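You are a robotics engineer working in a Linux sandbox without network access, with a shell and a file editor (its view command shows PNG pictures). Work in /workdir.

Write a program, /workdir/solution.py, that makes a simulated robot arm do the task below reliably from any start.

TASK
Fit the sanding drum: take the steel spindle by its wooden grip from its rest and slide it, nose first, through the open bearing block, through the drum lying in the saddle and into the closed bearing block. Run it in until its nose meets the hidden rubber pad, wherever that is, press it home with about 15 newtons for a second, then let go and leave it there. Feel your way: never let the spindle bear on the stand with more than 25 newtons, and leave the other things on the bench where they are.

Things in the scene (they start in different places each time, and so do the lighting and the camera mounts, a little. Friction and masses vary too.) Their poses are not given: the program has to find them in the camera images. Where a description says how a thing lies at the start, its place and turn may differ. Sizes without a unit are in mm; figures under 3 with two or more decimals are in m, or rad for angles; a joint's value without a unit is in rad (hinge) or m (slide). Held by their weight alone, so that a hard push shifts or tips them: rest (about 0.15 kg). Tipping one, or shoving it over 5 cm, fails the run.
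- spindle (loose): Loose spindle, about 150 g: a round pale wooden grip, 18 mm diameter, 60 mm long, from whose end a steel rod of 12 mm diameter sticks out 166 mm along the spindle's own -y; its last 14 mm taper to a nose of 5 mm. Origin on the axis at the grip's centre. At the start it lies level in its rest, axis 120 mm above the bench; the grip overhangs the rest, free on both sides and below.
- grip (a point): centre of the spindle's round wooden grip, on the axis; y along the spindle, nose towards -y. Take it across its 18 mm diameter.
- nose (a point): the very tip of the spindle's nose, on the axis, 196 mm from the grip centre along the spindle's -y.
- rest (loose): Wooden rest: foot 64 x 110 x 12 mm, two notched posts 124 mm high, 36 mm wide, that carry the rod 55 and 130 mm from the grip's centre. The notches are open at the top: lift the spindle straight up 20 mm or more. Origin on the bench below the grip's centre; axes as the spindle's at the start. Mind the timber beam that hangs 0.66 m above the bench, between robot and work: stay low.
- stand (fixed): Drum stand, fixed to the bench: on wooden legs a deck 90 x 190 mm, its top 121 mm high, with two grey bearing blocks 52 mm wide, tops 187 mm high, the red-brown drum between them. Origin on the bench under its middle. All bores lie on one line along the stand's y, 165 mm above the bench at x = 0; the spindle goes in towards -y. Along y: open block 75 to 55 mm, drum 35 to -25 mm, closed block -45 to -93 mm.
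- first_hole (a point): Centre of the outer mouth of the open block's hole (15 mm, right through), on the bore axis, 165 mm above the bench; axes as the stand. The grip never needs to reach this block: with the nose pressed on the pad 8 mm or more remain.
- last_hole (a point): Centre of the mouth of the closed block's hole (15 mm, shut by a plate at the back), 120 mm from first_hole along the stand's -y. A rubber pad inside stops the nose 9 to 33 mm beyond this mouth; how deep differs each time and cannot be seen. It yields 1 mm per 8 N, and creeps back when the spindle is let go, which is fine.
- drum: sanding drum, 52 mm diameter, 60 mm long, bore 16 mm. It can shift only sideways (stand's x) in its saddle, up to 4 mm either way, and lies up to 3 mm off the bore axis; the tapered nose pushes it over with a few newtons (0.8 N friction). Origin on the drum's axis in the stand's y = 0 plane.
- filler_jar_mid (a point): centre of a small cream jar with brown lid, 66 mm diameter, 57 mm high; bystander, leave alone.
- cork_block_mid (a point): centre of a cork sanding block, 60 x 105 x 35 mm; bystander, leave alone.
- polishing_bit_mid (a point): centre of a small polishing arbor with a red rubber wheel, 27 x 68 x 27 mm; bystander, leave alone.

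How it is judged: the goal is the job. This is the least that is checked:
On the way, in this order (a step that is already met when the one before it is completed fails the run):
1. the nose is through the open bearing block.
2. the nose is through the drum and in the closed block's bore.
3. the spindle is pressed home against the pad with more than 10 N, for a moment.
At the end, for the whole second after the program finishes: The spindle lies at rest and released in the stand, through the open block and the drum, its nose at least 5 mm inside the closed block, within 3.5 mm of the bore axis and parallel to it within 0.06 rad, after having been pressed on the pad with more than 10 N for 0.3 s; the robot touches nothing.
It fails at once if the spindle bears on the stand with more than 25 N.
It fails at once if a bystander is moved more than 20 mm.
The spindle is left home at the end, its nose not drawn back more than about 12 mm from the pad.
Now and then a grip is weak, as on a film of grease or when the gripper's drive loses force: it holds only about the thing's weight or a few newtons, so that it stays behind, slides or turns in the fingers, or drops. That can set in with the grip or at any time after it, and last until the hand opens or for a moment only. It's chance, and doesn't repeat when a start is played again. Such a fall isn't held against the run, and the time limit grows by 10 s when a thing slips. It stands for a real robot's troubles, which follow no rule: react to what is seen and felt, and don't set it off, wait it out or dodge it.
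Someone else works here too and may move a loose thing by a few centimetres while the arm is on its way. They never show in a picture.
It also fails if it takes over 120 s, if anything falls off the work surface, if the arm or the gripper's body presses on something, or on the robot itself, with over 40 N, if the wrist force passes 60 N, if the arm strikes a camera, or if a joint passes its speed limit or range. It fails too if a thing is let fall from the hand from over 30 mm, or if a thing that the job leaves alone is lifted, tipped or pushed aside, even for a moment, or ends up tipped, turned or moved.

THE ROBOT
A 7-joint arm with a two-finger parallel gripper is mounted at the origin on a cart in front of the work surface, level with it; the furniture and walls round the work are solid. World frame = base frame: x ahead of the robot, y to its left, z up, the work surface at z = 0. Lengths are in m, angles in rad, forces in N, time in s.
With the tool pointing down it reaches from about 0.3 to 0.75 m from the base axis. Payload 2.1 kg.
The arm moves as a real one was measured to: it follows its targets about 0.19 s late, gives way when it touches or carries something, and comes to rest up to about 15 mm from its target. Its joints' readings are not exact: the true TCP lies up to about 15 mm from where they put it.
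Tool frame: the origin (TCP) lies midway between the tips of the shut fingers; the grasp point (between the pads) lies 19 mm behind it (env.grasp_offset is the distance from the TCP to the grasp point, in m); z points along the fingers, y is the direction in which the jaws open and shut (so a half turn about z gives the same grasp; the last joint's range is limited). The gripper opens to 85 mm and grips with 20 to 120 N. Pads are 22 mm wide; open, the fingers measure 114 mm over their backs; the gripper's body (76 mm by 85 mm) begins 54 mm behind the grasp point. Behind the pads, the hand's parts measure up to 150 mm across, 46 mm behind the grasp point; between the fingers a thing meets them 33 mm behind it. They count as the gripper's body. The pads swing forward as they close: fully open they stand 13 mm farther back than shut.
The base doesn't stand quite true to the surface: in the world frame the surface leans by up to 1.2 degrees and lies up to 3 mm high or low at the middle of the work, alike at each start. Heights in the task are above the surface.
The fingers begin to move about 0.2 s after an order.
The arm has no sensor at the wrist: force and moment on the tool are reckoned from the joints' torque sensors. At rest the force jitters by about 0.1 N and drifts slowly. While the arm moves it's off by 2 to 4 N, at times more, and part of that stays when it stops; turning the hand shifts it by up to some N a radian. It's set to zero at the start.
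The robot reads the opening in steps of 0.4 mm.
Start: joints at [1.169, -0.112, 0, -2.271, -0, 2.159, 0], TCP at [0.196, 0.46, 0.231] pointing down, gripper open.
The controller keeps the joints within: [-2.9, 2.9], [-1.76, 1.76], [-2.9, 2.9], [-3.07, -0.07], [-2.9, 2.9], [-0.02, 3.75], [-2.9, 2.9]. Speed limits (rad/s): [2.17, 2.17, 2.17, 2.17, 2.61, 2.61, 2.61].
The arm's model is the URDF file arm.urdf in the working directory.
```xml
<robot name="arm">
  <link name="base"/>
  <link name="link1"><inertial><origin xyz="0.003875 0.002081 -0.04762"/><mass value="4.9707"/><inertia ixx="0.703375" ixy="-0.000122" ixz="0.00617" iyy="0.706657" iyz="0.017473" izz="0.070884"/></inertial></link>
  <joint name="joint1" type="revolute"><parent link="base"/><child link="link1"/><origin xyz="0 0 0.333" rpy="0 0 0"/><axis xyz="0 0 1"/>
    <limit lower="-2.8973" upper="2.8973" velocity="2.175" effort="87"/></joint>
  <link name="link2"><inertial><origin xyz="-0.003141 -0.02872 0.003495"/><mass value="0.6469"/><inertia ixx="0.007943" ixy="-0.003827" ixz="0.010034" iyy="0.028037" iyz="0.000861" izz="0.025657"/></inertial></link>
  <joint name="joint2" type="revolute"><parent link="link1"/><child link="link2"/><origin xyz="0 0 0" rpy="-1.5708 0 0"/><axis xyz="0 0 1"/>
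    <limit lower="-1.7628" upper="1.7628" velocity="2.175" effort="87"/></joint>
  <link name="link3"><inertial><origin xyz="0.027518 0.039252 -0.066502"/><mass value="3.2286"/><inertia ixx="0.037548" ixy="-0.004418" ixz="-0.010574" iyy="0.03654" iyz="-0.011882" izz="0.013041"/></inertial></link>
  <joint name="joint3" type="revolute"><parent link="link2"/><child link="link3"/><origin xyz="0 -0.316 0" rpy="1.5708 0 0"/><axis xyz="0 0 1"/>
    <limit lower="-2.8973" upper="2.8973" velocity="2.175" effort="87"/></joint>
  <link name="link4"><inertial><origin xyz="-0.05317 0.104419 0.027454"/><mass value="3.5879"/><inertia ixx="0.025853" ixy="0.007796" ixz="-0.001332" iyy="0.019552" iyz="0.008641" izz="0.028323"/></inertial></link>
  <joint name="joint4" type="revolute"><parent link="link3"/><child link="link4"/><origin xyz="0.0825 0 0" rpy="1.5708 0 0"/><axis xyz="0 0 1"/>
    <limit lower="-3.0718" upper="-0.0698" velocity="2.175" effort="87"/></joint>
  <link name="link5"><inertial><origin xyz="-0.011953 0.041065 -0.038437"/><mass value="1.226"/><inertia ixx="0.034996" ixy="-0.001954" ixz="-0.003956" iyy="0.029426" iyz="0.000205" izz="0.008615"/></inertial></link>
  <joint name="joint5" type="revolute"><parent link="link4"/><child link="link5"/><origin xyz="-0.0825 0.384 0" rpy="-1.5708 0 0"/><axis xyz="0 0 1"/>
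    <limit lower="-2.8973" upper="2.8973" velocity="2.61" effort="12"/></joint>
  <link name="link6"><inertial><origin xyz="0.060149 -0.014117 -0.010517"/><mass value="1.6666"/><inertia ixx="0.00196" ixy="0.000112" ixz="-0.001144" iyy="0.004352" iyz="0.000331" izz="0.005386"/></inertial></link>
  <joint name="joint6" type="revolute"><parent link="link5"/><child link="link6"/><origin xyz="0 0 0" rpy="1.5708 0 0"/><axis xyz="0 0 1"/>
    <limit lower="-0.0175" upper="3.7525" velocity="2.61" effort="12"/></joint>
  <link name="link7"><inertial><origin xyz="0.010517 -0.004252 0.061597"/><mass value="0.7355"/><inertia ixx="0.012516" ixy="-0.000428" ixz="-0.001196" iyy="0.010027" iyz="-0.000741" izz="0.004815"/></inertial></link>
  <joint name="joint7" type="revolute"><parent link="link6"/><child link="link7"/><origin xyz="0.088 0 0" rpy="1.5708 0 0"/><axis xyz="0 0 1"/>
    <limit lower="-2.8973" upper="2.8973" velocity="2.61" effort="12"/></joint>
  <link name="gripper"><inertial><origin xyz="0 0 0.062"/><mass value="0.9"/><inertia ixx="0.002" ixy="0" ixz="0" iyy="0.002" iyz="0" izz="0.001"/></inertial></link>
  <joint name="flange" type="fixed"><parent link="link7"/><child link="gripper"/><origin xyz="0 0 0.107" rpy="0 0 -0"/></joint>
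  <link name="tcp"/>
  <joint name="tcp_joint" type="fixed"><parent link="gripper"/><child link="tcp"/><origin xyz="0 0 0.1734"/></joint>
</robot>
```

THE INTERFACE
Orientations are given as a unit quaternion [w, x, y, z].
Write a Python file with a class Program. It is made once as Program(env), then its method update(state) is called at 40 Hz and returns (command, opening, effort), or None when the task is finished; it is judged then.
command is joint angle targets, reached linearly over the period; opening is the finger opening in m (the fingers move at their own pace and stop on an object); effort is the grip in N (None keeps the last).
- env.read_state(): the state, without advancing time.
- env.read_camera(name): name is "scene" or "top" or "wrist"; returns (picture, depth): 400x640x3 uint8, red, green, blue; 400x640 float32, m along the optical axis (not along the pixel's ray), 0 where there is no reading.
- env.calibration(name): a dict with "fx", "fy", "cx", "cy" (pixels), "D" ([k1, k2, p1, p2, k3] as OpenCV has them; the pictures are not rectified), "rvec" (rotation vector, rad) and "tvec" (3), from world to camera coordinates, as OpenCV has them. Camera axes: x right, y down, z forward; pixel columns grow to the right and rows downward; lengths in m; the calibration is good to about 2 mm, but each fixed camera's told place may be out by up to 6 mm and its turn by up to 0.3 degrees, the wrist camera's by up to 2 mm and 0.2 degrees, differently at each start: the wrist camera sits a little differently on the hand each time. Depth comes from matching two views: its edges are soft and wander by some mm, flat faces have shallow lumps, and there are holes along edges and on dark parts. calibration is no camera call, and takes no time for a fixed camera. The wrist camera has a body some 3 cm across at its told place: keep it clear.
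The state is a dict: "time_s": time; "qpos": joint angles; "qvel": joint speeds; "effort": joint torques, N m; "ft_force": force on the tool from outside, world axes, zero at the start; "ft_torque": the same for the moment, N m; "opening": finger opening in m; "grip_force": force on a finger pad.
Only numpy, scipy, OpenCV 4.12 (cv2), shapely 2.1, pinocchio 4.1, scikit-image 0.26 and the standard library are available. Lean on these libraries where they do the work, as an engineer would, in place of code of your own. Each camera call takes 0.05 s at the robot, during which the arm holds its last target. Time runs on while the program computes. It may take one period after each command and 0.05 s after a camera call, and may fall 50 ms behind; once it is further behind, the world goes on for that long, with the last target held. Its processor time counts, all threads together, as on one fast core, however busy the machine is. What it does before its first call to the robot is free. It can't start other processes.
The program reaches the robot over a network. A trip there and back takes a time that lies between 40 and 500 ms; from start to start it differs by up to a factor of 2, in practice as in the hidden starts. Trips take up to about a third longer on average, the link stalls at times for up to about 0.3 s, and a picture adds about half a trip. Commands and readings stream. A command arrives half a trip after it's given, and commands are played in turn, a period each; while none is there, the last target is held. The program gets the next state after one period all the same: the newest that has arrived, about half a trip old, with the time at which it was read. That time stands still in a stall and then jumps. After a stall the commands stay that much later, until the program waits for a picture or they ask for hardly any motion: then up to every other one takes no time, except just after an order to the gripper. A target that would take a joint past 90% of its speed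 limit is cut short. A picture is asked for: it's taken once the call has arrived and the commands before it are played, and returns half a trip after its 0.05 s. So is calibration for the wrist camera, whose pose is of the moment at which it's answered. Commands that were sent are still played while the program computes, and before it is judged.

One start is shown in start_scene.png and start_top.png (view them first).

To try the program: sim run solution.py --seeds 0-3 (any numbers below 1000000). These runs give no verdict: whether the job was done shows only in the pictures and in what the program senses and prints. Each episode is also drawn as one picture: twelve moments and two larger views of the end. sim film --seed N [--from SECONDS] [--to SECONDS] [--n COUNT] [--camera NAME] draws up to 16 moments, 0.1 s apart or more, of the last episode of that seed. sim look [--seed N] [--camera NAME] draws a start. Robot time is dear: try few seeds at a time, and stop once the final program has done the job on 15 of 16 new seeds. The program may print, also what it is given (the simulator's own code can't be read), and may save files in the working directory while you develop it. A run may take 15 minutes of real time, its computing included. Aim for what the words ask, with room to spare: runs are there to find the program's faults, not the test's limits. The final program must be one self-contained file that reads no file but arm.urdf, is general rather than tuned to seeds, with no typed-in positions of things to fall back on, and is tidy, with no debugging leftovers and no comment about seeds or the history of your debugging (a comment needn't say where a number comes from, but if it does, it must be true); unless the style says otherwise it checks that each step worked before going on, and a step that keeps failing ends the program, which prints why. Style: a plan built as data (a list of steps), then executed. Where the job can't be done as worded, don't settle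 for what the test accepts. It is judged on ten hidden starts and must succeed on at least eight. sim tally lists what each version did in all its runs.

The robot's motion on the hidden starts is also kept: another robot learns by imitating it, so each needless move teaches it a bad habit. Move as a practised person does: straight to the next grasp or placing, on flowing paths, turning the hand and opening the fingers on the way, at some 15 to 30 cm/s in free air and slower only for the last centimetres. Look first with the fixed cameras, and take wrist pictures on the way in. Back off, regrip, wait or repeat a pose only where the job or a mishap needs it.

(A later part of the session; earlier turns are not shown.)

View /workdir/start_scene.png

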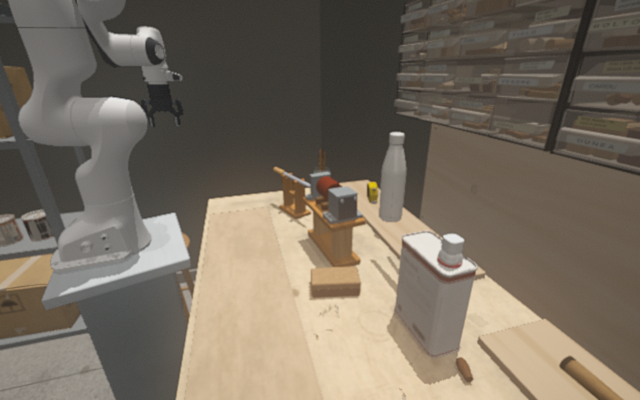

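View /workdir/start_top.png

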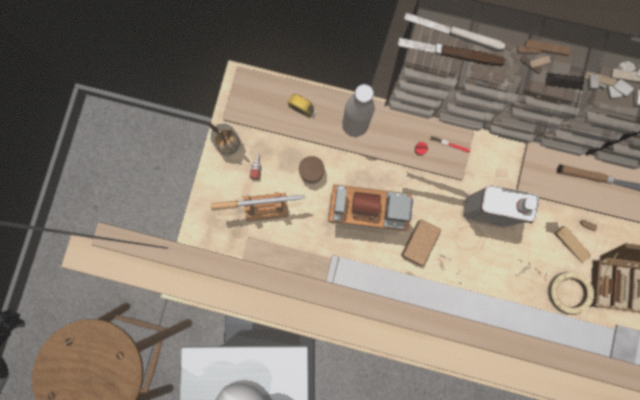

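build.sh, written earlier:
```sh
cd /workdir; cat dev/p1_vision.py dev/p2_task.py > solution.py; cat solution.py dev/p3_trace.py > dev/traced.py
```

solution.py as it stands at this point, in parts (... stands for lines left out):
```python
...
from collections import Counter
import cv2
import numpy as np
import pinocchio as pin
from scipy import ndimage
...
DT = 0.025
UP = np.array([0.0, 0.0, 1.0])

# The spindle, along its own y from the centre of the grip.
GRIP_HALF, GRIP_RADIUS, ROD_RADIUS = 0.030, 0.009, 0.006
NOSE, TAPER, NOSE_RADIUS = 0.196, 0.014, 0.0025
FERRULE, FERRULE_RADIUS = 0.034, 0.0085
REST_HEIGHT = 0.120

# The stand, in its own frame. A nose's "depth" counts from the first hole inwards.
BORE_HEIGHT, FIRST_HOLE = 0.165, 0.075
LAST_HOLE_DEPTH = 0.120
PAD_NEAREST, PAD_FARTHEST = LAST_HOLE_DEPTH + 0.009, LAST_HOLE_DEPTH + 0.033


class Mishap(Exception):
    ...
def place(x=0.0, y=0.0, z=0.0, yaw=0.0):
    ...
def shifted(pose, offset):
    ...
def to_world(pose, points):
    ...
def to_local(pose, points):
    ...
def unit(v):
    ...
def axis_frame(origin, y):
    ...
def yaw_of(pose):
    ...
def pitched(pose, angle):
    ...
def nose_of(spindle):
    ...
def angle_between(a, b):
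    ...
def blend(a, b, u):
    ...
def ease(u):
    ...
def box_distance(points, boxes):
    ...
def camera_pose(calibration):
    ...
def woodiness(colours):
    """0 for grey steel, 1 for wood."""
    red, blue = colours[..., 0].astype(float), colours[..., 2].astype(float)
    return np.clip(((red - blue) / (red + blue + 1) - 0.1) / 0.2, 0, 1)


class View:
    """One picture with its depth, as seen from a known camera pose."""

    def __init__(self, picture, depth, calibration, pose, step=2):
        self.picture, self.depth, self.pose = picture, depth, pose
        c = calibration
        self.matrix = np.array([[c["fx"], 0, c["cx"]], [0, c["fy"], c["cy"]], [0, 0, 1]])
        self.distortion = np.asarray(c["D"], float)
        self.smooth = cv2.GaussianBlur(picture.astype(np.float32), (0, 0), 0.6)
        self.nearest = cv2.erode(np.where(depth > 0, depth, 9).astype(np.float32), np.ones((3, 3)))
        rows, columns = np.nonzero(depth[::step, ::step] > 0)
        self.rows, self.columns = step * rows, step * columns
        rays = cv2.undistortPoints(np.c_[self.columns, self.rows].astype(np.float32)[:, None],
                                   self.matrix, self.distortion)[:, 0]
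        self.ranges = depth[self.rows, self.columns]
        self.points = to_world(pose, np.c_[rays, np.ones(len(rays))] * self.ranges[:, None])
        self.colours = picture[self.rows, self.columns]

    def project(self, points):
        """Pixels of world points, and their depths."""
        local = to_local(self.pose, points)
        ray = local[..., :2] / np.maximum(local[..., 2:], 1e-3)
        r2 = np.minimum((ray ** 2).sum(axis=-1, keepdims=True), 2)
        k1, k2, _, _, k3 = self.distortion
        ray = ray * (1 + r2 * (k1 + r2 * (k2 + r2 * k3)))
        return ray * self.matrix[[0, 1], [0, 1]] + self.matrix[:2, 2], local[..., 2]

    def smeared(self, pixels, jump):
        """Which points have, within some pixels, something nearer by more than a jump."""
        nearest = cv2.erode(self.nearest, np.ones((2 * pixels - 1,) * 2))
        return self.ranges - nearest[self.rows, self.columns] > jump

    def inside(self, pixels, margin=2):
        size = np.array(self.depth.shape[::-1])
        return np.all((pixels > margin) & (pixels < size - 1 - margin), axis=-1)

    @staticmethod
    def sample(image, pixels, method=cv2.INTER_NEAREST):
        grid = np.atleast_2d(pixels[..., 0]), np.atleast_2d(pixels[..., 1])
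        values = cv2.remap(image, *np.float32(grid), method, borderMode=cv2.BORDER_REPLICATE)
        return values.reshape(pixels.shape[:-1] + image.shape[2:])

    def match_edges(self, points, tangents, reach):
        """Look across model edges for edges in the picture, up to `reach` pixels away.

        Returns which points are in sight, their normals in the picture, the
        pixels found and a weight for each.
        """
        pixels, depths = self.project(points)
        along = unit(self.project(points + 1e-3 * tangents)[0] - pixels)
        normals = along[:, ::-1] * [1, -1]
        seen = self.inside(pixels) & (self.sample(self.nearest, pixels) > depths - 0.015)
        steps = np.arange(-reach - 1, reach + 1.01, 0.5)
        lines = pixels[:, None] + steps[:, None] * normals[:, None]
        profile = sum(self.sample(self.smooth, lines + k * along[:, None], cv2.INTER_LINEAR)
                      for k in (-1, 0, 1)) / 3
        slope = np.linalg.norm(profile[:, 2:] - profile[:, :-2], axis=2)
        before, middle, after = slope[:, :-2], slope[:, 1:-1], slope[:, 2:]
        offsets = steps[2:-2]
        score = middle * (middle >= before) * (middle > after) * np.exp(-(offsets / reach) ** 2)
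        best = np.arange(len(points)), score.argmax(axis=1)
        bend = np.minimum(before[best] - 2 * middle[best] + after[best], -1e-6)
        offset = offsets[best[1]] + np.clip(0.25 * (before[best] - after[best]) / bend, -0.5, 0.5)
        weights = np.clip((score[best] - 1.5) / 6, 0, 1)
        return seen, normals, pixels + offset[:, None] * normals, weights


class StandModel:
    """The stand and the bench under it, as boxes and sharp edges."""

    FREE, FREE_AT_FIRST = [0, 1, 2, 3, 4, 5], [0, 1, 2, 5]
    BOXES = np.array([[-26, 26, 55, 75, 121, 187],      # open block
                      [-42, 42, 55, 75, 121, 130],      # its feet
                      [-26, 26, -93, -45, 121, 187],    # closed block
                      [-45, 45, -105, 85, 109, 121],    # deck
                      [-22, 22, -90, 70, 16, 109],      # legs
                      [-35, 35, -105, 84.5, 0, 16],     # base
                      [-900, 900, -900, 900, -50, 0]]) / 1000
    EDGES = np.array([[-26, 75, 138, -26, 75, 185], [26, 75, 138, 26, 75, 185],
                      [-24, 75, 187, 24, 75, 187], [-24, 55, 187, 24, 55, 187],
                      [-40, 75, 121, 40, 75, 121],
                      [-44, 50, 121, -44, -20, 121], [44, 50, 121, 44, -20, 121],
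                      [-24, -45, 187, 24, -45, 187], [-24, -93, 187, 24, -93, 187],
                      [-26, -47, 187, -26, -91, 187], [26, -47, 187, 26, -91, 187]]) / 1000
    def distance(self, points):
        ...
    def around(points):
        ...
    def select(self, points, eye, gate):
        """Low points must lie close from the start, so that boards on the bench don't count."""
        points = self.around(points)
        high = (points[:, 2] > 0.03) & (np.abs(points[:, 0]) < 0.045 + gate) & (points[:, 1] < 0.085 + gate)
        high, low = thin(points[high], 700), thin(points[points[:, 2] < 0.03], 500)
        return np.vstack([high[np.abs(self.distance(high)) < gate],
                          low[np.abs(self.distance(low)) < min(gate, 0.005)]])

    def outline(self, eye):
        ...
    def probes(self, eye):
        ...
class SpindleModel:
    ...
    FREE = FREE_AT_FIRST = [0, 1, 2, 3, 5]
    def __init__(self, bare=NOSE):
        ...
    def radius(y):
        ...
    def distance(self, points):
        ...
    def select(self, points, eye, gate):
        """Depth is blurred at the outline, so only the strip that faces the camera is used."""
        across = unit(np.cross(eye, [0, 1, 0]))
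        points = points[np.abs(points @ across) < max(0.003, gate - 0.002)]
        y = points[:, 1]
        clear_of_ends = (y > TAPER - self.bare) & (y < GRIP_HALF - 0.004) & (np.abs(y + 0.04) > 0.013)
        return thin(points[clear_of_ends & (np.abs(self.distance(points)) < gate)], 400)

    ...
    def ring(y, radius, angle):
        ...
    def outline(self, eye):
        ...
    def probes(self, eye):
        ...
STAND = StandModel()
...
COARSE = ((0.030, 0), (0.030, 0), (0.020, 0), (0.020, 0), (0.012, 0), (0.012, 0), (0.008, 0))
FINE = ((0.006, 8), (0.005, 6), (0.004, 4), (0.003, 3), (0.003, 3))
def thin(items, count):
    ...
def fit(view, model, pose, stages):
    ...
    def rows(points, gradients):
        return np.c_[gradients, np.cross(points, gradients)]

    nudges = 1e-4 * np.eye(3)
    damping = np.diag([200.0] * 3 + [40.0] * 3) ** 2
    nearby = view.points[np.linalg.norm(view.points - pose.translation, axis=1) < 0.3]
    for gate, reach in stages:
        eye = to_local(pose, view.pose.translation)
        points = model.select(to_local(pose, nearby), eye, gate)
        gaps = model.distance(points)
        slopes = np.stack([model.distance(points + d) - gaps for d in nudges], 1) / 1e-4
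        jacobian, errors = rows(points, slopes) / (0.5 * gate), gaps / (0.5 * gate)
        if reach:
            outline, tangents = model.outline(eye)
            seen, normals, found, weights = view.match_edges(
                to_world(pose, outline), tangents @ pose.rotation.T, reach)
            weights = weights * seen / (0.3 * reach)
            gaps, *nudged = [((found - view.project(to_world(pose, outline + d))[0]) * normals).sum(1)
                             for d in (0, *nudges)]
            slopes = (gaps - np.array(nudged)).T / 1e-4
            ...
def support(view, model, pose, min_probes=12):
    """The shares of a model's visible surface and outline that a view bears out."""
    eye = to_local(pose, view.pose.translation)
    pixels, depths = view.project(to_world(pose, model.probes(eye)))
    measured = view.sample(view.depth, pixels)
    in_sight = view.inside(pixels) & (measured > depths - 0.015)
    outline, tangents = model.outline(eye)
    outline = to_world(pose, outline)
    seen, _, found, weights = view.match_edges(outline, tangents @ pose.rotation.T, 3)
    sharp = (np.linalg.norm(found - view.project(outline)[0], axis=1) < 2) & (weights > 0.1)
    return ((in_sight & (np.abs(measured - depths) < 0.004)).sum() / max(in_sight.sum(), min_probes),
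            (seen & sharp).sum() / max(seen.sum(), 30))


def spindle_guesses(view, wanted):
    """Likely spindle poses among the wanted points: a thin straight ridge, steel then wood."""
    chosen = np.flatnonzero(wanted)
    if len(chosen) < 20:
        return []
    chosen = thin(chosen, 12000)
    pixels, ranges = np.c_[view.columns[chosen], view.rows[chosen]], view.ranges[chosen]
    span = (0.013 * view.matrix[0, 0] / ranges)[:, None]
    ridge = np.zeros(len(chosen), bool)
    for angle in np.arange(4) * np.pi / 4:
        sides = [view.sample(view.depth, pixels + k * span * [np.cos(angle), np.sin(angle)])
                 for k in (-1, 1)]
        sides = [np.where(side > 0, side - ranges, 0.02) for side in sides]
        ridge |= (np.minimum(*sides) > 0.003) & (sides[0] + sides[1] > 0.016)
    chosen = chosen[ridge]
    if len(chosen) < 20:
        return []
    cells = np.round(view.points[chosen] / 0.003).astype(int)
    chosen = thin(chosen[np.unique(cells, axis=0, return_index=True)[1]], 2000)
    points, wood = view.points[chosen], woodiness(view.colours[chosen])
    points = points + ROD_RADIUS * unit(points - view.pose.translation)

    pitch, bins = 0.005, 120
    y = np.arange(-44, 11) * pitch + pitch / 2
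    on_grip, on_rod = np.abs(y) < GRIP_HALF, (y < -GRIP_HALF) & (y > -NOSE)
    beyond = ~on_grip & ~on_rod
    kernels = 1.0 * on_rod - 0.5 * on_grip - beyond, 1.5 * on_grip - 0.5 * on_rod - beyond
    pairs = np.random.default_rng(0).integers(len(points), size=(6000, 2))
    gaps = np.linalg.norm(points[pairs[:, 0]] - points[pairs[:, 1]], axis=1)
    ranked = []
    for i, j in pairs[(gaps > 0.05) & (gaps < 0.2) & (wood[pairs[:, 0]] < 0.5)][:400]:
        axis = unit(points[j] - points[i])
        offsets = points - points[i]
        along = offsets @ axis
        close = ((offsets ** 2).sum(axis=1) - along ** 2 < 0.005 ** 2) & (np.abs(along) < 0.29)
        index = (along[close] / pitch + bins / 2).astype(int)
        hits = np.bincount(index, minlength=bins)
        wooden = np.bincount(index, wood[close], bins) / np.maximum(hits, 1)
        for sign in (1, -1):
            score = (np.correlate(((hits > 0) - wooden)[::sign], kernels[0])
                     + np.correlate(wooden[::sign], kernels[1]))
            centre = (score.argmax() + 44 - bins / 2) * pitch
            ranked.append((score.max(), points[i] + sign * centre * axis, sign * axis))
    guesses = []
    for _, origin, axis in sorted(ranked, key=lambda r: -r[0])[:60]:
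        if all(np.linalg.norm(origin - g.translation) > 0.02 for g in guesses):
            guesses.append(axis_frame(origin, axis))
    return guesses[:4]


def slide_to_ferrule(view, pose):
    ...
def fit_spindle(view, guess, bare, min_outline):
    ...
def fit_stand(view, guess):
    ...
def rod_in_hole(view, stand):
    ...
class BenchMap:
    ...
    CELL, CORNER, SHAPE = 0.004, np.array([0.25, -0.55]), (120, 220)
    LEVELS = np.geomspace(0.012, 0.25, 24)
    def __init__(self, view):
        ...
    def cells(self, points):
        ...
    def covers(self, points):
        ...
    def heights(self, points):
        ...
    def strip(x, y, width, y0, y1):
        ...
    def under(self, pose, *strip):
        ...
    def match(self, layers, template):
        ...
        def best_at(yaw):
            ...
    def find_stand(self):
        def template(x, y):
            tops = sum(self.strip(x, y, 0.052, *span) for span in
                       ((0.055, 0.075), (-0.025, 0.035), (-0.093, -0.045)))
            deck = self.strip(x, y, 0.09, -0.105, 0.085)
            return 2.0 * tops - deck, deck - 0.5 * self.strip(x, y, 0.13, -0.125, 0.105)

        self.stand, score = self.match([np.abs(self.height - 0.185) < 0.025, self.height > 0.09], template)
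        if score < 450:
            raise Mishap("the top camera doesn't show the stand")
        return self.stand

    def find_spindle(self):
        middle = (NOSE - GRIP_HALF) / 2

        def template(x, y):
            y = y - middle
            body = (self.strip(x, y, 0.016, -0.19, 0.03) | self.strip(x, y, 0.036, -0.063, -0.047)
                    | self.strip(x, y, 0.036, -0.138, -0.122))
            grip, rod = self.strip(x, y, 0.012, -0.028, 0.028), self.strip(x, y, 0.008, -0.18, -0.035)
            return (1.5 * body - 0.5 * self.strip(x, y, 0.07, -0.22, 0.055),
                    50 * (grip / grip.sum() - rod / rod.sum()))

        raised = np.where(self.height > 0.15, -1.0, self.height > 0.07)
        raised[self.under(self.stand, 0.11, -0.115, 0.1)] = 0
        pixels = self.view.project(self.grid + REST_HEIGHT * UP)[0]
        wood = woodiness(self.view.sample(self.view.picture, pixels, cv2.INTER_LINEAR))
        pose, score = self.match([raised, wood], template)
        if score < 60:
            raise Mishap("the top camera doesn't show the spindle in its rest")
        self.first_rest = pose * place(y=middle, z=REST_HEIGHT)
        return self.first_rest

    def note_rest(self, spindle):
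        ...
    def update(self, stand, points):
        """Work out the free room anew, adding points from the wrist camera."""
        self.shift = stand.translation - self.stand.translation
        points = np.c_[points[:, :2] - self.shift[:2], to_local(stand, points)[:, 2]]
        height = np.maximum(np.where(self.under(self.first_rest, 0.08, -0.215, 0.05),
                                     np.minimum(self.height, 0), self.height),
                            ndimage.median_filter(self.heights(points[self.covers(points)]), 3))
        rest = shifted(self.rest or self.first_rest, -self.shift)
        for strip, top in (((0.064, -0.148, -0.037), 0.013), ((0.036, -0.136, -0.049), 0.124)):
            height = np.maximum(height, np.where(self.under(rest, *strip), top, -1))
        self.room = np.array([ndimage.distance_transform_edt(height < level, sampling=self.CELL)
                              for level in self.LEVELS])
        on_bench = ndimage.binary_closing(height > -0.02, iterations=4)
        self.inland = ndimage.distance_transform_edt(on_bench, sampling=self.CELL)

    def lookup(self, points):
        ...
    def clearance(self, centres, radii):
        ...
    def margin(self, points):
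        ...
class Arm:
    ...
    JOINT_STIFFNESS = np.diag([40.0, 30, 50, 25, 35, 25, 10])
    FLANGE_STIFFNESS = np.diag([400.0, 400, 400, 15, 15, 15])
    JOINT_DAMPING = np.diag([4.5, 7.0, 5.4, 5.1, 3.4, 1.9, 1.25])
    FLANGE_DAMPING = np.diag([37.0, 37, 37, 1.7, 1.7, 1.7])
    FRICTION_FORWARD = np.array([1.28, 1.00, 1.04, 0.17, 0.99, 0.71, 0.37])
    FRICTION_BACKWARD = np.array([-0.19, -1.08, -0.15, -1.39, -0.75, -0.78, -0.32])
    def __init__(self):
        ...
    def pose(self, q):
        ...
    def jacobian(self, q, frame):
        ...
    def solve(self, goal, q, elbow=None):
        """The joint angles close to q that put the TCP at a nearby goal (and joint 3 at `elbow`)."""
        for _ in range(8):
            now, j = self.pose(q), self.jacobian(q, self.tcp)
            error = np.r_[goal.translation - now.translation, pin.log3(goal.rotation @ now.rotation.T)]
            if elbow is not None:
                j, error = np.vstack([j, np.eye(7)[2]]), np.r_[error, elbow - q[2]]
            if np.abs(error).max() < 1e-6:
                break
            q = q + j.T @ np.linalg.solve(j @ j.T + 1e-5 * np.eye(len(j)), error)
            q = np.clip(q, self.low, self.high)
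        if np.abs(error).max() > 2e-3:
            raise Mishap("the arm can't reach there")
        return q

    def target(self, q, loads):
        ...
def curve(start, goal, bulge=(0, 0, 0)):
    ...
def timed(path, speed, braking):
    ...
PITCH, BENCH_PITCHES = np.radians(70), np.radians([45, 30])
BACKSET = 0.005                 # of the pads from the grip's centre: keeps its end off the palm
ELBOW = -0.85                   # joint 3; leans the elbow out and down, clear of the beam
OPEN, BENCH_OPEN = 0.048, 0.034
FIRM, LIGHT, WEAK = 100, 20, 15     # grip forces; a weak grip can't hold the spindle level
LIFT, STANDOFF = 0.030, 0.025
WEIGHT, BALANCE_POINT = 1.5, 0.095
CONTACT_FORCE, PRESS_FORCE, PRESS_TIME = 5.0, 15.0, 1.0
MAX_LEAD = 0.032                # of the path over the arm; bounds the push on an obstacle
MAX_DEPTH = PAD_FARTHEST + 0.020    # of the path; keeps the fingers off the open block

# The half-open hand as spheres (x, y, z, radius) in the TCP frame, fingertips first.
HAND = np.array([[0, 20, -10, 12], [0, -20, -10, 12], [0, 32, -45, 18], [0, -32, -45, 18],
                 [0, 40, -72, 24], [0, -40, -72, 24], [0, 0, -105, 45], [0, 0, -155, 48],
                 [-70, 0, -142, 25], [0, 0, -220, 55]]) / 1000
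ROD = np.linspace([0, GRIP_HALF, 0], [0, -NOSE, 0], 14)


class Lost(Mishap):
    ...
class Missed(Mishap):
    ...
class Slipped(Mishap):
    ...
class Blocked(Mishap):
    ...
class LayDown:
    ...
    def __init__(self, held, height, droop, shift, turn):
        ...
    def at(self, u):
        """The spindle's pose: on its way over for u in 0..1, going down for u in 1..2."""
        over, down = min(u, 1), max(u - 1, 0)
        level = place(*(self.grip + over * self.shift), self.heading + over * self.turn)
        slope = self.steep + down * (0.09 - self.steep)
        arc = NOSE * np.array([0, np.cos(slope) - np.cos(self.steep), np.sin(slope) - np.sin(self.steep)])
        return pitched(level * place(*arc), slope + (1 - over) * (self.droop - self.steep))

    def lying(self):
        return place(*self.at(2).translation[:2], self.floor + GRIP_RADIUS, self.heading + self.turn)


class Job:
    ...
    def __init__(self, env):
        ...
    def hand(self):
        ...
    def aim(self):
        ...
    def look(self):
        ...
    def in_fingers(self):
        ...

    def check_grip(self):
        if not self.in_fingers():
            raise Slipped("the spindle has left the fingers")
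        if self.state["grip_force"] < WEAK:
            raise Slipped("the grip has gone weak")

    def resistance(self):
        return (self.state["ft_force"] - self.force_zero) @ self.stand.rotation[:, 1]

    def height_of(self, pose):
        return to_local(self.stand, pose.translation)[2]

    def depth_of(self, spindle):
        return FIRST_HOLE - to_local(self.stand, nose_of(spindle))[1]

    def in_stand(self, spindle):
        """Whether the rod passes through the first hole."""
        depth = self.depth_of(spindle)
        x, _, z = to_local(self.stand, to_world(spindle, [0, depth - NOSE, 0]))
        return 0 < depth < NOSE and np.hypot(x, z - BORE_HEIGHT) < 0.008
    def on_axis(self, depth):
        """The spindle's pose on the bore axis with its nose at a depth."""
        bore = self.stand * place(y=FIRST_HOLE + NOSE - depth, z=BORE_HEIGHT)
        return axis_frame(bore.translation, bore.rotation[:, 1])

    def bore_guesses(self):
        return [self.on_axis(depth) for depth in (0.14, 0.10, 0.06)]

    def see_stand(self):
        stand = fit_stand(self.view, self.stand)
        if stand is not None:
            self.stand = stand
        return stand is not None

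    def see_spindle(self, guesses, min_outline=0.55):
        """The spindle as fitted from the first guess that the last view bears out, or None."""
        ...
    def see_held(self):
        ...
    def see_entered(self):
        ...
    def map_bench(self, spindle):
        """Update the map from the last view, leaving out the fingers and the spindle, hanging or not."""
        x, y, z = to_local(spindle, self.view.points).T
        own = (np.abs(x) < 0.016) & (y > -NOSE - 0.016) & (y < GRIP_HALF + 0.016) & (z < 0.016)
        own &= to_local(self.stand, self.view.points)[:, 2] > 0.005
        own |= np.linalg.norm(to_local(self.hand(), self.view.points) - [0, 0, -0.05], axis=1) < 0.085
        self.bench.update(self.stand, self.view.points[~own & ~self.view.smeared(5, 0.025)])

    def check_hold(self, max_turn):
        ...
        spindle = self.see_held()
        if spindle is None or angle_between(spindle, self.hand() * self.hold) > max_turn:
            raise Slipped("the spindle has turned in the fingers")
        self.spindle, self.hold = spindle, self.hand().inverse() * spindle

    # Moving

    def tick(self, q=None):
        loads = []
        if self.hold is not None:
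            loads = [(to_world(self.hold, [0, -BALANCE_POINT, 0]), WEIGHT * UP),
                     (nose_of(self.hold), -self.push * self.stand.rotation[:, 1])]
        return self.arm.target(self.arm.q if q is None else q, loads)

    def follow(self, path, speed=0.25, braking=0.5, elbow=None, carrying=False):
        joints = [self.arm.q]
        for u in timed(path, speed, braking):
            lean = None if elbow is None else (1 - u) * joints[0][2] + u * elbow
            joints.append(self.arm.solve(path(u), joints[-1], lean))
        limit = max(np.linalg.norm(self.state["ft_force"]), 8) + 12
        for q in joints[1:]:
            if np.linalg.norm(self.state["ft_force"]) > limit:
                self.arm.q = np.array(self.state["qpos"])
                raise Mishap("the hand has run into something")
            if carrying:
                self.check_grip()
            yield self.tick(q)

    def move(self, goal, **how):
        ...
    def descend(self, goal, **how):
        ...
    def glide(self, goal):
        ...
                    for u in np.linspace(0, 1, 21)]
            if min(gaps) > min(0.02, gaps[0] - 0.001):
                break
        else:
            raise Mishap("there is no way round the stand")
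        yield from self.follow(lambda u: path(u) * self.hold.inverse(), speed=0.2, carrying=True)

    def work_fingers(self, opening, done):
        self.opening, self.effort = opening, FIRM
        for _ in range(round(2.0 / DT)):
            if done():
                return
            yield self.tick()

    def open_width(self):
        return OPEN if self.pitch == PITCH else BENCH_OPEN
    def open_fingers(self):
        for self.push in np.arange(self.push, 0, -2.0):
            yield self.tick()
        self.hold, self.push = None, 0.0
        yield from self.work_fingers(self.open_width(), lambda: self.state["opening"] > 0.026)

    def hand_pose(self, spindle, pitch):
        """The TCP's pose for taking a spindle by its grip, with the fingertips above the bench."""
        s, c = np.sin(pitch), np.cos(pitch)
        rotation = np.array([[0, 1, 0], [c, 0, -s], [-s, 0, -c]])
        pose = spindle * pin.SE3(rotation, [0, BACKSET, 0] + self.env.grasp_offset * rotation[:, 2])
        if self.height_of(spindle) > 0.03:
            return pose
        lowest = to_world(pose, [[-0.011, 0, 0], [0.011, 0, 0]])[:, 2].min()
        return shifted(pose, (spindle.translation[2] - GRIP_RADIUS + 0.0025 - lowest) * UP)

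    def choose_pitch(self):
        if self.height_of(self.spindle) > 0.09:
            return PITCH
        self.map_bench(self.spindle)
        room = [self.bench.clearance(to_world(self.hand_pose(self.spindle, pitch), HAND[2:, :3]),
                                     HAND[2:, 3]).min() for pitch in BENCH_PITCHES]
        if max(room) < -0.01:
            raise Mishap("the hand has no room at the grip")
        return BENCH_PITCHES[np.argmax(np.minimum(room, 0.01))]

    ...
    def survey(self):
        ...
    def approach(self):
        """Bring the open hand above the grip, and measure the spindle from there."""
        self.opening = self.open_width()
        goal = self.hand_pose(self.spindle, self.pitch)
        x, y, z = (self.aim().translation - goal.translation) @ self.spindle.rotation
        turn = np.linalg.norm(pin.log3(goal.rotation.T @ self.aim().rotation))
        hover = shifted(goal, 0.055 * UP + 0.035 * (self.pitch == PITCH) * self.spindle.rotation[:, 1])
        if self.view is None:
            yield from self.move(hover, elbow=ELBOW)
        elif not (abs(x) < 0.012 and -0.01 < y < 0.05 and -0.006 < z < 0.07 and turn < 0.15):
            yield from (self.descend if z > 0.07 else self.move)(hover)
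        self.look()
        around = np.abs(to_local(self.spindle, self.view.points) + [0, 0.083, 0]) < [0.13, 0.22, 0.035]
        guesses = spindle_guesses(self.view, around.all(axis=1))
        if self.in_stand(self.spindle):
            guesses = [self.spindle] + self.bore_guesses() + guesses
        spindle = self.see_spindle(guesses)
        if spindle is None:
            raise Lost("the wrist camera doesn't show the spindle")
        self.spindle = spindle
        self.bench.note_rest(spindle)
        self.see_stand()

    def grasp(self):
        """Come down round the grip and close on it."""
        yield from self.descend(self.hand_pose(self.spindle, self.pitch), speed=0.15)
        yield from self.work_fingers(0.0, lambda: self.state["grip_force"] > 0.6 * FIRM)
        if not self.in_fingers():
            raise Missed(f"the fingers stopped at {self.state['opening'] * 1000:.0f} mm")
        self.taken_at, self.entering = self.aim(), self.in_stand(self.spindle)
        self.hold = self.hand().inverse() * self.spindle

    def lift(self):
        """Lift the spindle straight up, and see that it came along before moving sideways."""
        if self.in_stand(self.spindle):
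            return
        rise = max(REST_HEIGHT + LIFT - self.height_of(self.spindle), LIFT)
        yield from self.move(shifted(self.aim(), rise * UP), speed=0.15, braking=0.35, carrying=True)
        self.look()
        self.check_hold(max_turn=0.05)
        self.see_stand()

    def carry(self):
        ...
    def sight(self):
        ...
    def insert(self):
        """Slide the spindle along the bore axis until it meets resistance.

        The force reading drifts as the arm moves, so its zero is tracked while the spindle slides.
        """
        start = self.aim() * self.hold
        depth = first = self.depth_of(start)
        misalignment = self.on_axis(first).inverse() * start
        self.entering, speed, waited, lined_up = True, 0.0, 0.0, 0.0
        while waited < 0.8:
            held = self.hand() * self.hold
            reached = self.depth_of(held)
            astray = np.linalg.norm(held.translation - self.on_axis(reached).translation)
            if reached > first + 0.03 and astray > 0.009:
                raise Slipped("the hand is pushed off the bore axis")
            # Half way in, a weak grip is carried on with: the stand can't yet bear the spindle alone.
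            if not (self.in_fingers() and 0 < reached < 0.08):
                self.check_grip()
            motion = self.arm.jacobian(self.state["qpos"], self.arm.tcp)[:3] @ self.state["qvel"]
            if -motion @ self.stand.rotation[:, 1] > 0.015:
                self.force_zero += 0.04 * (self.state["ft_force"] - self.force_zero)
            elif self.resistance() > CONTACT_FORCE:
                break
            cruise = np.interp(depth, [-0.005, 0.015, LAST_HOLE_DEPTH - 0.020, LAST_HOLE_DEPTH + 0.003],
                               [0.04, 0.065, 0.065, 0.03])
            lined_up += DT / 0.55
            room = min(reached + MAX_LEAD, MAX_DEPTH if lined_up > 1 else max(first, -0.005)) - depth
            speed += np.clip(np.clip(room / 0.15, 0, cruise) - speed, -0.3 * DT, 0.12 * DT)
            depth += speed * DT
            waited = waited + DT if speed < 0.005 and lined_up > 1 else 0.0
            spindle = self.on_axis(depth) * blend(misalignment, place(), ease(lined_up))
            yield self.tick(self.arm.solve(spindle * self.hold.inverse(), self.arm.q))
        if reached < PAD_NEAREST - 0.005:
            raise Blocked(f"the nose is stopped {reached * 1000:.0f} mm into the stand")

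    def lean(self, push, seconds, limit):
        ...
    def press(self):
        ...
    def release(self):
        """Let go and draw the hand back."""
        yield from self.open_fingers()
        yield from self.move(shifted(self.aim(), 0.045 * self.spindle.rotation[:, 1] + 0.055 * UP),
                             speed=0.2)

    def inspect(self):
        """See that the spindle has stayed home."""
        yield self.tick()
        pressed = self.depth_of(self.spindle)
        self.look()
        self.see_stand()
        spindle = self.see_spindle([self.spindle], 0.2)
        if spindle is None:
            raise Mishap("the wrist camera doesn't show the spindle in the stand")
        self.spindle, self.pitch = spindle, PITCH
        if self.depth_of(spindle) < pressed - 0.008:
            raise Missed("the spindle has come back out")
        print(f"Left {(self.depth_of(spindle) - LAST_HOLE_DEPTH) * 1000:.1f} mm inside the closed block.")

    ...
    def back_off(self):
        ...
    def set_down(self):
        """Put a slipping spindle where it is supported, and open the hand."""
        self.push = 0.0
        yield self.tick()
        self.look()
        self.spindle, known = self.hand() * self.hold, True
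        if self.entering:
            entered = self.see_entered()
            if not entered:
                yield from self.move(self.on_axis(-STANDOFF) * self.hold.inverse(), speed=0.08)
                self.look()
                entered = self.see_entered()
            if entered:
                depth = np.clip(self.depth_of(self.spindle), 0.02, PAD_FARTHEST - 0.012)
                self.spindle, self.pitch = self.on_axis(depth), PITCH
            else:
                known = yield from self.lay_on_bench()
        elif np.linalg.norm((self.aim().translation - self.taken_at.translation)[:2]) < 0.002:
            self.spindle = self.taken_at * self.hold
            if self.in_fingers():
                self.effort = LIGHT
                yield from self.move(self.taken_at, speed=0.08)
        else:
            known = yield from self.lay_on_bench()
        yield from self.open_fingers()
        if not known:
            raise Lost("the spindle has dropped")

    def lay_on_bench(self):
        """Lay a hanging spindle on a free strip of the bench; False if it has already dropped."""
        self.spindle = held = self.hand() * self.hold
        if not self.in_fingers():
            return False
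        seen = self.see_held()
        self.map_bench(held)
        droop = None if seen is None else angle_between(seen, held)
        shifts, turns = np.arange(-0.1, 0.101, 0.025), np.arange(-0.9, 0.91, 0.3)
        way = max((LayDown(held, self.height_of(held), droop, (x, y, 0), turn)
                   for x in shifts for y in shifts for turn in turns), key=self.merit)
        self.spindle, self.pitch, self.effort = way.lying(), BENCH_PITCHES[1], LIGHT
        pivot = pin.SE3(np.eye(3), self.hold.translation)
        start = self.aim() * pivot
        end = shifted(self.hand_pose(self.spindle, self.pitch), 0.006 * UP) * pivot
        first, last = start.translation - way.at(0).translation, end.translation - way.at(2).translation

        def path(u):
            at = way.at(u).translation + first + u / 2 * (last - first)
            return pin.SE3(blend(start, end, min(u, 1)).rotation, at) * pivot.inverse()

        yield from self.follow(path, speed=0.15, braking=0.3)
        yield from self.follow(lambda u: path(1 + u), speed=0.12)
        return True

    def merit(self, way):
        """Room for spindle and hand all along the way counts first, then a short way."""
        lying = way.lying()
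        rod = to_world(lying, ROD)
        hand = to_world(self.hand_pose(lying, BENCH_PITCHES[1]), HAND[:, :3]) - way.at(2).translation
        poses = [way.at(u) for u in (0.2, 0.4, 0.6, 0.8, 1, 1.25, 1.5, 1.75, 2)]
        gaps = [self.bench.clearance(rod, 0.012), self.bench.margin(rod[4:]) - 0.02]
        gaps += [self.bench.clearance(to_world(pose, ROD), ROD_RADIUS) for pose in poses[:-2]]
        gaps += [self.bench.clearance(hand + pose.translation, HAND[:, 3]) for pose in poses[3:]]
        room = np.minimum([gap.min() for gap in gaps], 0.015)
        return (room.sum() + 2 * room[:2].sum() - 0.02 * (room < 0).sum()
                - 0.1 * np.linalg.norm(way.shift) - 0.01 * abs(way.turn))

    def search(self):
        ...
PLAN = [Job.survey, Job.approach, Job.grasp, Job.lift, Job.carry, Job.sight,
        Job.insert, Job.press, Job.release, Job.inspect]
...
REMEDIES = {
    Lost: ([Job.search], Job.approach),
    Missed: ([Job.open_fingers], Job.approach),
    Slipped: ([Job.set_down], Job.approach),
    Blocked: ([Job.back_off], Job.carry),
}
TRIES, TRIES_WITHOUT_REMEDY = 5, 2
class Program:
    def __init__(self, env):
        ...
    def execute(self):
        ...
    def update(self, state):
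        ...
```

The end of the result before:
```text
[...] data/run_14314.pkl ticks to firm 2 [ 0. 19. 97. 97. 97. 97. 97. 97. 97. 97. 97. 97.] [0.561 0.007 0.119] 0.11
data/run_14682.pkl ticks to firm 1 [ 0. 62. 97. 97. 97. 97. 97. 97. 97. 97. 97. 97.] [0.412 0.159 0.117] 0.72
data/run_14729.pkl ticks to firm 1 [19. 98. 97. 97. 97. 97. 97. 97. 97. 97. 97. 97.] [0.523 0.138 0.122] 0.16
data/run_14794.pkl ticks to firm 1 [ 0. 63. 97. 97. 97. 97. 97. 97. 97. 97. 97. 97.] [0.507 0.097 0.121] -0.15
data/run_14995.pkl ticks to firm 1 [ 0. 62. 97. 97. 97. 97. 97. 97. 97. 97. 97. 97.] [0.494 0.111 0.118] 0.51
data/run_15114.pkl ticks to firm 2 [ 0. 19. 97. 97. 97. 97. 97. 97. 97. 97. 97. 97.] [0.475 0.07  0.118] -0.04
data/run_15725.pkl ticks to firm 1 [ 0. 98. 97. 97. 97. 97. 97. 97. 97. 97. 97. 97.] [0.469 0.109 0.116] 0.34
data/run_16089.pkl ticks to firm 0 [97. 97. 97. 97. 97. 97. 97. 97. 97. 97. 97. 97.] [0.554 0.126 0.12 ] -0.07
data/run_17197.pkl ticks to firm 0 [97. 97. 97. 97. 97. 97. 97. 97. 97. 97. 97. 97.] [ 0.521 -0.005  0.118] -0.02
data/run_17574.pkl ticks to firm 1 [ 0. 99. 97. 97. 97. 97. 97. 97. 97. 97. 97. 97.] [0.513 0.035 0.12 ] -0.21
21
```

```bash
cd /workdir && cat > dev/t8.py <<'E'
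import pickle,glob,sys
sys.path.insert(0,'.')
from solution import *
np.set_printoptions(precision=3,suppress=True,linewidth=200)
runs={0:'14314',1:'14995',2:'13836',3:'14794',4:'14682',5:'14729',6:'17574',7:'17197'}
for s in range(8):
    top=pickle.load(open(f'data/s{s}.pkl','rb'))['top']
    B=BenchMap(View(*top,camera_pose(top[2]),1)); st=B.find_stand(); sp=B.find_spindle()
    H=B.height.copy(); H[B.under(st,0.12,-.125,.1)|B.under(sp,.1,-.22,.06)]=0
    lab,n=ndimage.label(H>0.07)
    out=[]
    for k in range(1,n+1):
        m=lab==k
        if m.sum()>15 and B.grid[m][:,1].mean()>-.15: out.append(np.r_[B.grid[m][:,0].min(),B.grid[m][:,0].max(),B.grid[m][:,1].min(),B.grid[m][:,1].max(),H[m].max()])
    print(s,'stand',st.translation[:2],round(yaw_of(st),2),'grip',sp.translation[:2],round(yaw_of(sp),2),*out)
E
python dev/t8.py
```

```text
0 stand [ 0.446 -0.27 ] -0.12 grip [0.558 0.021] 0.1 [0.674 0.706 0.046 0.074 0.118]
1 stand [ 0.47  -0.162] -0.0 grip [0.481 0.122] 0.52 [0.67  0.69  0.03  0.046 0.111]
2 stand [ 0.418 -0.33 ] -0.06 grip [0.538 0.065] 0.3 [0.682 0.706 0.054 0.074 0.107]
3 stand [ 0.442 -0.242] -0.04 grip [0.502 0.096] -0.14 [0.674 0.698 0.018 0.058 0.108]
4 stand [ 0.454 -0.226] 0.02 grip [0.395 0.164] 0.72 [0.658 0.678 0.022 0.054 0.118] [0.674 0.694 0.054 0.074 0.108]
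5 stand [ 0.51  -0.134] -0.08 grip [0.519 0.148] 0.14 [0.678 0.698 0.054 0.074 0.106]
6 stand [ 0.438 -0.338] -0.04 grip [0.514 0.043] -0.24 [0.674 0.706 0.054 0.07  0.11 ]
7 stand [ 0.474 -0.314] -0.12 grip [0.516 0.009] -0.02 [0.642 0.658 0.026 0.054 0.077] [0.678 0.702 0.022 0.038 0.117] [0.682 0.702 0.054 0.074 0.105]
```

```bash
cd /workdir && python - <<'E'
import re
def sub(path, pairs):
    s=open(path).read()
    for a,b in pairs:
        assert s.count(a)==1,(a,s.count(a))
        s=s.replace(a,b)
    open(path,'w').write(s)

sub('dev/p1_vision.py',[
('''REST_HEIGHT = 0.120
''','''MIDDLE = (NOSE - GRIP_HALF) / 2

# The rest: height of the spindle's axis; foot and posts as (width, y from, y to), and their tops.
REST_HEIGHT = 0.120
REST_PARTS = (((0.064, -0.148, -0.037), 0.013), ((0.036, -0.136, -0.049), 0.124))
'''),
('''    FREE, FREE_AT_FIRST = [0, 1, 2, 3, 4, 5], [0, 1, 2, 5]
''','''    # The parts of a twist that a fit may change: with edges, and on depth alone.
    FREE, FREE_AT_FIRST = [0, 1, 2, 3, 4, 5], [0, 1, 2, 5]
'''),
('''        high = (points[:, 2] > 0.03) & (np.abs(points[:, 0]) < 0.045 + gate) & (points[:, 1] < 0.085 + gate)
        high, low = thin(points[high], 700), thin(points[points[:, 2] < 0.03], 500)
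''','''        x, y, z = points.T
        high = thin(points[(z > 0.03) & (np.abs(x) < 0.045 + gate) & (y < 0.085 + gate)], 700)
        low = thin(points[z < 0.03], 500)
'''),
('''        clear_of_ends = (y > TAPER - self.bare) & (y < GRIP_HALF - 0.004) & (np.abs(y + 0.04) > 0.013)
        return thin(points[clear_of_ends & (np.abs(self.distance(points)) < gate)], 400)
''','''        plain = (y > TAPER - self.bare) & (y < GRIP_HALF - 0.004) & (np.abs(y + 0.04) > 0.013)
        return thin(points[plain & (np.abs(self.distance(points)) < gate)], 400)
'''),
('''            gaps, *nudged = [((found - view.project(to_world(pose, outline + d))[0]) * normals).sum(1)
                             for d in (0, *nudges)]
''','''            pixels = [view.project(to_world(pose, outline + d))[0] for d in (0, *nudges)]
            gaps, *nudged = ((found - np.array(pixels)) * normals).sum(axis=2)
'''),
('''    return ((in_sight & (np.abs(measured - depths) < 0.004)).sum() / max(in_sight.sum(), min_probes),
            (seen & sharp).sum() / max(seen.sum(), 30))
''','''    confirmed = in_sight & (np.abs(measured - depths) < 0.004)
    return (confirmed.sum() / max(in_sight.sum(), min_probes),
            (seen & sharp).sum() / max(seen.sum(), 30))
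'''),
('''    pitch, bins = 0.005, 120
    y = np.arange(-44, 11) * pitch + pitch / 2
''','''    # Along lines through pairs of points, slide the spindle's pattern of steel and wood.
    pitch, bins, ahead, behind = 0.005, 120, 44, 11
    y = np.arange(-ahead, behind) * pitch + pitch / 2
'''),
('score.argmax() + 44 -','score.argmax() + ahead -'),
('''        self.stand, score = self.match([np.abs(self.height - 0.185) < 0.025, self.height > 0.09], template)
''','''        layers = np.abs(self.height - 0.185) < 0.025, self.height > 0.09
        self.stand, score = self.match(layers, template)
'''),
('''        middle = (NOSE - GRIP_HALF) / 2

        def template(x, y):
            y = y - middle
''','''        def template(x, y):
            y = y - MIDDLE
'''),
('''            grip, rod = self.strip(x, y, 0.012, -0.028, 0.028), self.strip(x, y, 0.008, -0.18, -0.035)
''','''            grip = self.strip(x, y, 0.012, -0.028, 0.028)
            rod = self.strip(x, y, 0.008, -0.18, -0.035)
'''),
('place(y=middle, z','place(y=MIDDLE, z'),
('for strip, top in (((0.064, -0.148, -0.037), 0.013), ((0.036, -0.136, -0.049), 0.124)):','for strip, top in REST_PARTS:'),
])

sub('dev/p2_task.py',[
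('''        """The joint angles close to q that put the TCP at a nearby goal (and joint 3 at `elbow`)."""''',
 '''        """The joint angles near q that put the TCP at a nearby goal (and joint 3 at `elbow`)."""'''),
('''            error = np.r_[goal.translation - now.translation, pin.log3(goal.rotation @ now.rotation.T)]
''','''            error = np.r_[goal.translation - now.translation,
                          pin.log3(goal.rotation @ now.rotation.T)]
'''),
('''        arc = NOSE * np.array([0, np.cos(slope) - np.cos(self.steep), np.sin(slope) - np.sin(self.steep)])
        return pitched(level * place(*arc), slope + (1 - over) * (self.droop - self.steep))
''','''        arc = place(y=NOSE * (np.cos(slope) - np.cos(self.steep)),
                    z=NOSE * (np.sin(slope) - np.sin(self.steep)))
        return pitched(level * arc, slope + (1 - over) * (self.droop - self.steep))
'''),
('''        return place(*self.at(2).translation[:2], self.floor + GRIP_RADIUS, self.heading + self.turn)
''','''        x, y, _ = self.at(2).translation
        return place(x, y, self.floor + GRIP_RADIUS, self.heading + self.turn)
'''),
('''        """Update the map from the last view, leaving out the fingers and the spindle, hanging or not."""''',
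 '''        """Update the map from the last view, less the fingers and the spindle, hanging or not."""'''),
('''        own |= np.linalg.norm(to_local(self.hand(), self.view.points) - [0, 0, -0.05], axis=1) < 0.085
''','''        fingers = to_world(self.hand(), [0, 0, -0.05])
        own |= np.linalg.norm(self.view.points - fingers, axis=1) < 0.085
'''),
('''    def resistance(self):
''','''    def resistance(self):
        """The force that the spindle meets along the bore axis."""
'''),
('''    def depth_of(self, spindle):
''','''    def depth_of(self, spindle):
        """How far a spindle's nose is past the mouth of the first hole."""
'''),
('''    def see_stand(self):
''','''    def see_stand(self):
        """Refine the stand's pose on the last view; False if that doesn't show it."""
'''),
('''    def tick(self, q=None):
''','''    def tick(self, q=None):
        """This period's joint target: for going to q, or for staying, under the present loads."""
'''),
('''        joints = [self.arm.q]
        for u in timed(path, speed, braking):
            lean = None if elbow is None else (1 - u) * joints[0][2] + u * elbow
            joints.append(self.arm.solve(path(u), joints[-1], lean))
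''','''        """Take the TCP along a path, and stop if it meets something or loses what it carries."""
        joints = [self.arm.q]
        for u in timed(path, speed, braking):
            joint3 = None if elbow is None else (1 - u) * joints[0][2] + u * elbow
            joints.append(self.arm.solve(path(u), joints[-1], joint3))
'''),
('''    def work_fingers(self, opening, done):
        self.opening, self.effort = opening, FIRM
        for _ in range(round(2.0 / DT)):
''','''    def wait_until(self, done, seconds):
        for _ in range(round(seconds / DT)):
'''),
('''        for self.push in np.arange(self.push, 0, -2.0):
            yield self.tick()
        self.hold, self.push = None, 0.0
        yield from self.work_fingers(self.open_width(), lambda: self.state["opening"] > 0.026)
''','''        """Ease off any push, then let go."""
        while self.push > 0:
            yield self.tick()
            self.push = max(self.push - 2, 0)
        self.hold, self.opening, self.effort = None, self.open_width(), FIRM
        yield from self.wait_until(lambda: self.state["opening"] > 0.026, 2.0)
        if self.state["opening"] <= 0.026:
            raise Mishap("the fingers don't open")
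'''),
('''        pose = spindle * pin.SE3(rotation, [0, BACKSET, 0] + self.env.grasp_offset * rotation[:, 2])
''','''        pose = spindle * pin.SE3(rotation, np.array([0, BACKSET, 0])) * place(z=self.env.grasp_offset)
'''),
('''    def choose_pitch(self):
''','''    def choose_pitch(self):
        """The pitch at which the hand has room to take the spindle where it lies."""
'''),
('''        hover = shifted(goal, 0.055 * UP + 0.035 * (self.pitch == PITCH) * self.spindle.rotation[:, 1])
        if self.view is None:
            yield from self.move(hover, elbow=ELBOW)
        elif not (abs(x) < 0.012 and -0.01 < y < 0.05 and -0.006 < z < 0.07 and turn < 0.15):
            yield from (self.descend if z > 0.07 else self.move)(hover)
        self.look()
        around = np.abs(to_local(self.spindle, self.view.points) + [0, 0.083, 0]) < [0.13, 0.22, 0.035]
        guesses = spindle_guesses(self.view, around.all(axis=1))
''','''        already_there = abs(x) < 0.012 and -0.01 < y < 0.05 and -0.006 < z < 0.07 and turn < 0.15
        back = 0.035 if self.pitch == PITCH else 0.0
        hover = shifted(goal, 0.055 * UP + back * self.spindle.rotation[:, 1])
        if self.view is None:
            yield from self.move(hover, elbow=ELBOW)
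        elif not already_there:
            yield from (self.descend if z > 0.07 else self.move)(hover)
        self.look()
        offsets = np.abs(to_local(self.spindle * place(y=-MIDDLE), self.view.points))
        guesses = spindle_guesses(self.view, np.all(offsets < [0.13, 0.22, 0.035], axis=1))
'''),
('''        yield from self.work_fingers(0.0, lambda: self.state["grip_force"] > 0.6 * FIRM)
        if not self.in_fingers():
            raise Missed(f"the fingers stopped at {self.state['opening'] * 1000:.0f} mm")
''','''        self.opening = 0.0
        yield from self.wait_until(lambda: self.state["opening"] < 0.022, 2.0)
        yield from self.wait_until(lambda: self.state["grip_force"] > 0.6 * FIRM, 0.5)
        if not self.in_fingers():
            raise Missed(f"the fingers stopped at {self.state['opening'] * 1000:.0f} mm")
        if self.state["grip_force"] < WEAK:
            raise Missed("the grip is weak")
'''),
('''        yield from self.move(shifted(self.aim(), rise * UP), speed=0.15, braking=0.35, carrying=True)
''','''        goal = shifted(self.aim(), rise * UP)
        yield from self.move(goal, speed=0.15, braking=0.35, carrying=True)
'''),
('''            # Half way in, a weak grip is carried on with: the stand can't yet bear the spindle alone.
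''','''            # Part way in, go on even with a weak grip: the stand can't yet bear the spindle alone.
'''),
('''            cruise = np.interp(depth, [-0.005, 0.015, LAST_HOLE_DEPTH - 0.020, LAST_HOLE_DEPTH + 0.003],
                               [0.04, 0.065, 0.065, 0.03])
            lined_up += DT / 0.55
            room = min(reached + MAX_LEAD, MAX_DEPTH if lined_up > 1 else max(first, -0.005)) - depth
''','''            cruise = np.interp(depth, *SLIDING_SPEEDS.T)
            lined_up += DT / LINE_UP_TIME
            farthest = MAX_DEPTH if lined_up > 1 else max(first, -0.005)
            room = min(reached + MAX_LEAD, farthest) - depth
'''),
('''
# The half-open hand as''','''LINE_UP_TIME = 0.55             # for taking out the misalignment before the first hole
SLIDING_SPEEDS = np.array([[-0.005, 0.04], [0.015, 0.065],      # (depth, speed)
                           [LAST_HOLE_DEPTH - 0.020, 0.065], [LAST_HOLE_DEPTH + 0.003, 0.03]])

# The half-open hand as'''),
('''        yield from self.move(shifted(self.aim(), 0.045 * self.spindle.rotation[:, 1] + 0.055 * UP),
                             speed=0.2)
''','''        away = 0.045 * self.spindle.rotation[:, 1] + 0.055 * UP
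        yield from self.move(shifted(self.aim(), away), speed=0.2)
'''),
('''        print(f"Left {(self.depth_of(spindle) - LAST_HOLE_DEPTH) * 1000:.1f} mm inside the closed block.")
''','''        inside = self.depth_of(spindle) - LAST_HOLE_DEPTH
        print(f"Left {inside * 1000:.1f} mm inside the closed block.")
'''),
('''                yield from self.move(self.on_axis(-STANDOFF) * self.hold.inverse(), speed=0.08)
''','''                yield from self.move(self.on_axis(-STANDOFF) * self.hold.inverse(), speed=0.08)
'''),
('''        first, last = start.translation - way.at(0).translation, end.translation - way.at(2).translation
''','''        first = start.translation - way.at(0).translation
        last = end.translation - way.at(2).translation
'''),
('''        hand = to_world(self.hand_pose(lying, BENCH_PITCHES[1]), HAND[:, :3]) - way.at(2).translation
''','''        hand = to_world(self.hand_pose(lying, BENCH_PITCHES[1]), HAND[:, :3])
        hand -= way.at(2).translation
'''),
])
E
sh dev/build.sh; awk 'length>100{print FILENAME": "FNR": "$0}' solution.py; python -m pyflakes solution.py 2>/dev/null
```

```text
solution.py: 900:         pose = spindle * pin.SE3(rotation, np.array([0, BACKSET, 0])) * place(z=self.env.grasp_offset)
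```

```bash
cd /workdir && python - <<'E'
s=open('dev/p2_task.py').read()
a='''        pose = spindle * pin.SE3(rotation, np.array([0, BACKSET, 0])) * place(z=self.env.grasp_offset)
'''
b='''        pads = spindle * pin.SE3(rotation, np.array([0, BACKSET, 0]))
        pose = pads * place(z=self.env.grasp_offset)
'''
assert a in s
open('dev/p2_task.py','w').write(s.replace(a,b))
E
sh dev/build.sh
cat dev/traced.py > dev/faulty.py; cat >> dev/faulty.py <<'E'

_ap=Job.approach; _si=Job.sight; ONCE={}
def approach(self):
    yield from _ap(self)
    if ONCE.setdefault('a',0)==0: ONCE['a']=1; self.spindle=self.spindle*place(y=0.045)
def sight(self):
    yield from _si(self)
    if ONCE.setdefault('s',0)==0: ONCE['s']=1; self.stand=self.stand*place(x=0.010)
PLAN[PLAN.index(_ap)]=approach; PLAN[PLAN.index(_si)]=sight
for k,(r,res) in list(REMEDIES.items()):
    if res is _ap: REMEDIES[k]=(r,approach)
E
sim run dev/faulty.py --seeds 12 | cut -c1-220
```

```text
seed 12: ran (22.75 s, 0.64 s of it while the program computed)
  peaks (forces smoothed over 0.04 s; joint_speed as a share of its limit): {'wrist_N': 16.21, 'joint_speed': 0.3}
  printed:
    0.00 survey 
    0.78 approach 
    3.36 grasp shift [-10.2  43.1   5.7] at [457.9 175.9 125.7] yaw 0.30
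    Trouble in grasp: the fingers stopped at 0 mm.
    5.29 open_fingers 
    6.42 grasp shift [ 4.3 -2.8  5.5] at [472.3 130.1 125.5] yaw 0.30
    7.88 lift nose [ 82.3 117.5 -45.7] axis [-283.7    0.     0.7] hold [  -1.2    1.   -15.6  345.9   -2.4 -938.3]
    8.79 carry nose [ 79.8 120.5 -15.7] axis [-289.4    0.     2.2] hold [  -0.7    0.1  -15.1  345.4    1.2 -938.5]
    10.10 insert nose [-12.6  23.7  -3.2] axis [0.7 0.  8.9] hold [  -0.7    0.1  -15.   344.9    0.9 -938.6]
    Trouble in insert: the nose is stopped 1 mm into the stand.
    11.25 back_off nose [-0.7 -1.2 -2. ] axis [0.8 0.  3.3] hold [  -0.7    0.1  -15.   344.9    0.9 -938.6]
    12.23 carry nose [ 0.1 17.8 -1. ] axis [1.7 0.  2.7] hold [  -0.7    0.1  -15.   344.9    0.9 -938.6]
    13.32 insert nose [ 9.5 24.7 -0.5] axis [2.3 0.  2. ] hold [  -0.7    0.1  -15.   345.5    0.7 -938.4]
    17.81 press nose [  -1.8 -153.9   -1.5] axis [ 1.7  0.  -1. ] hold [  -0.7    0.1  -15.   345.5    0.7 -938.4]
    Pressed home with 14.7 to 15.9 N, 34.9 mm inside the closed block.
    19.38 release nose [   0.6 -155.1    3.7] axis [  1.3   0.  -24.8] hold [  -0.6    0.1  -15.7  365.4    0.8 -930.9]
    20.84 inspect 
    Left 33.1 mm inside the closed block.
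    21.28  
    data/run_17259.pkl
seed 12 drawn, picture: /workdir/pics/film_38_12.png
1 run
```

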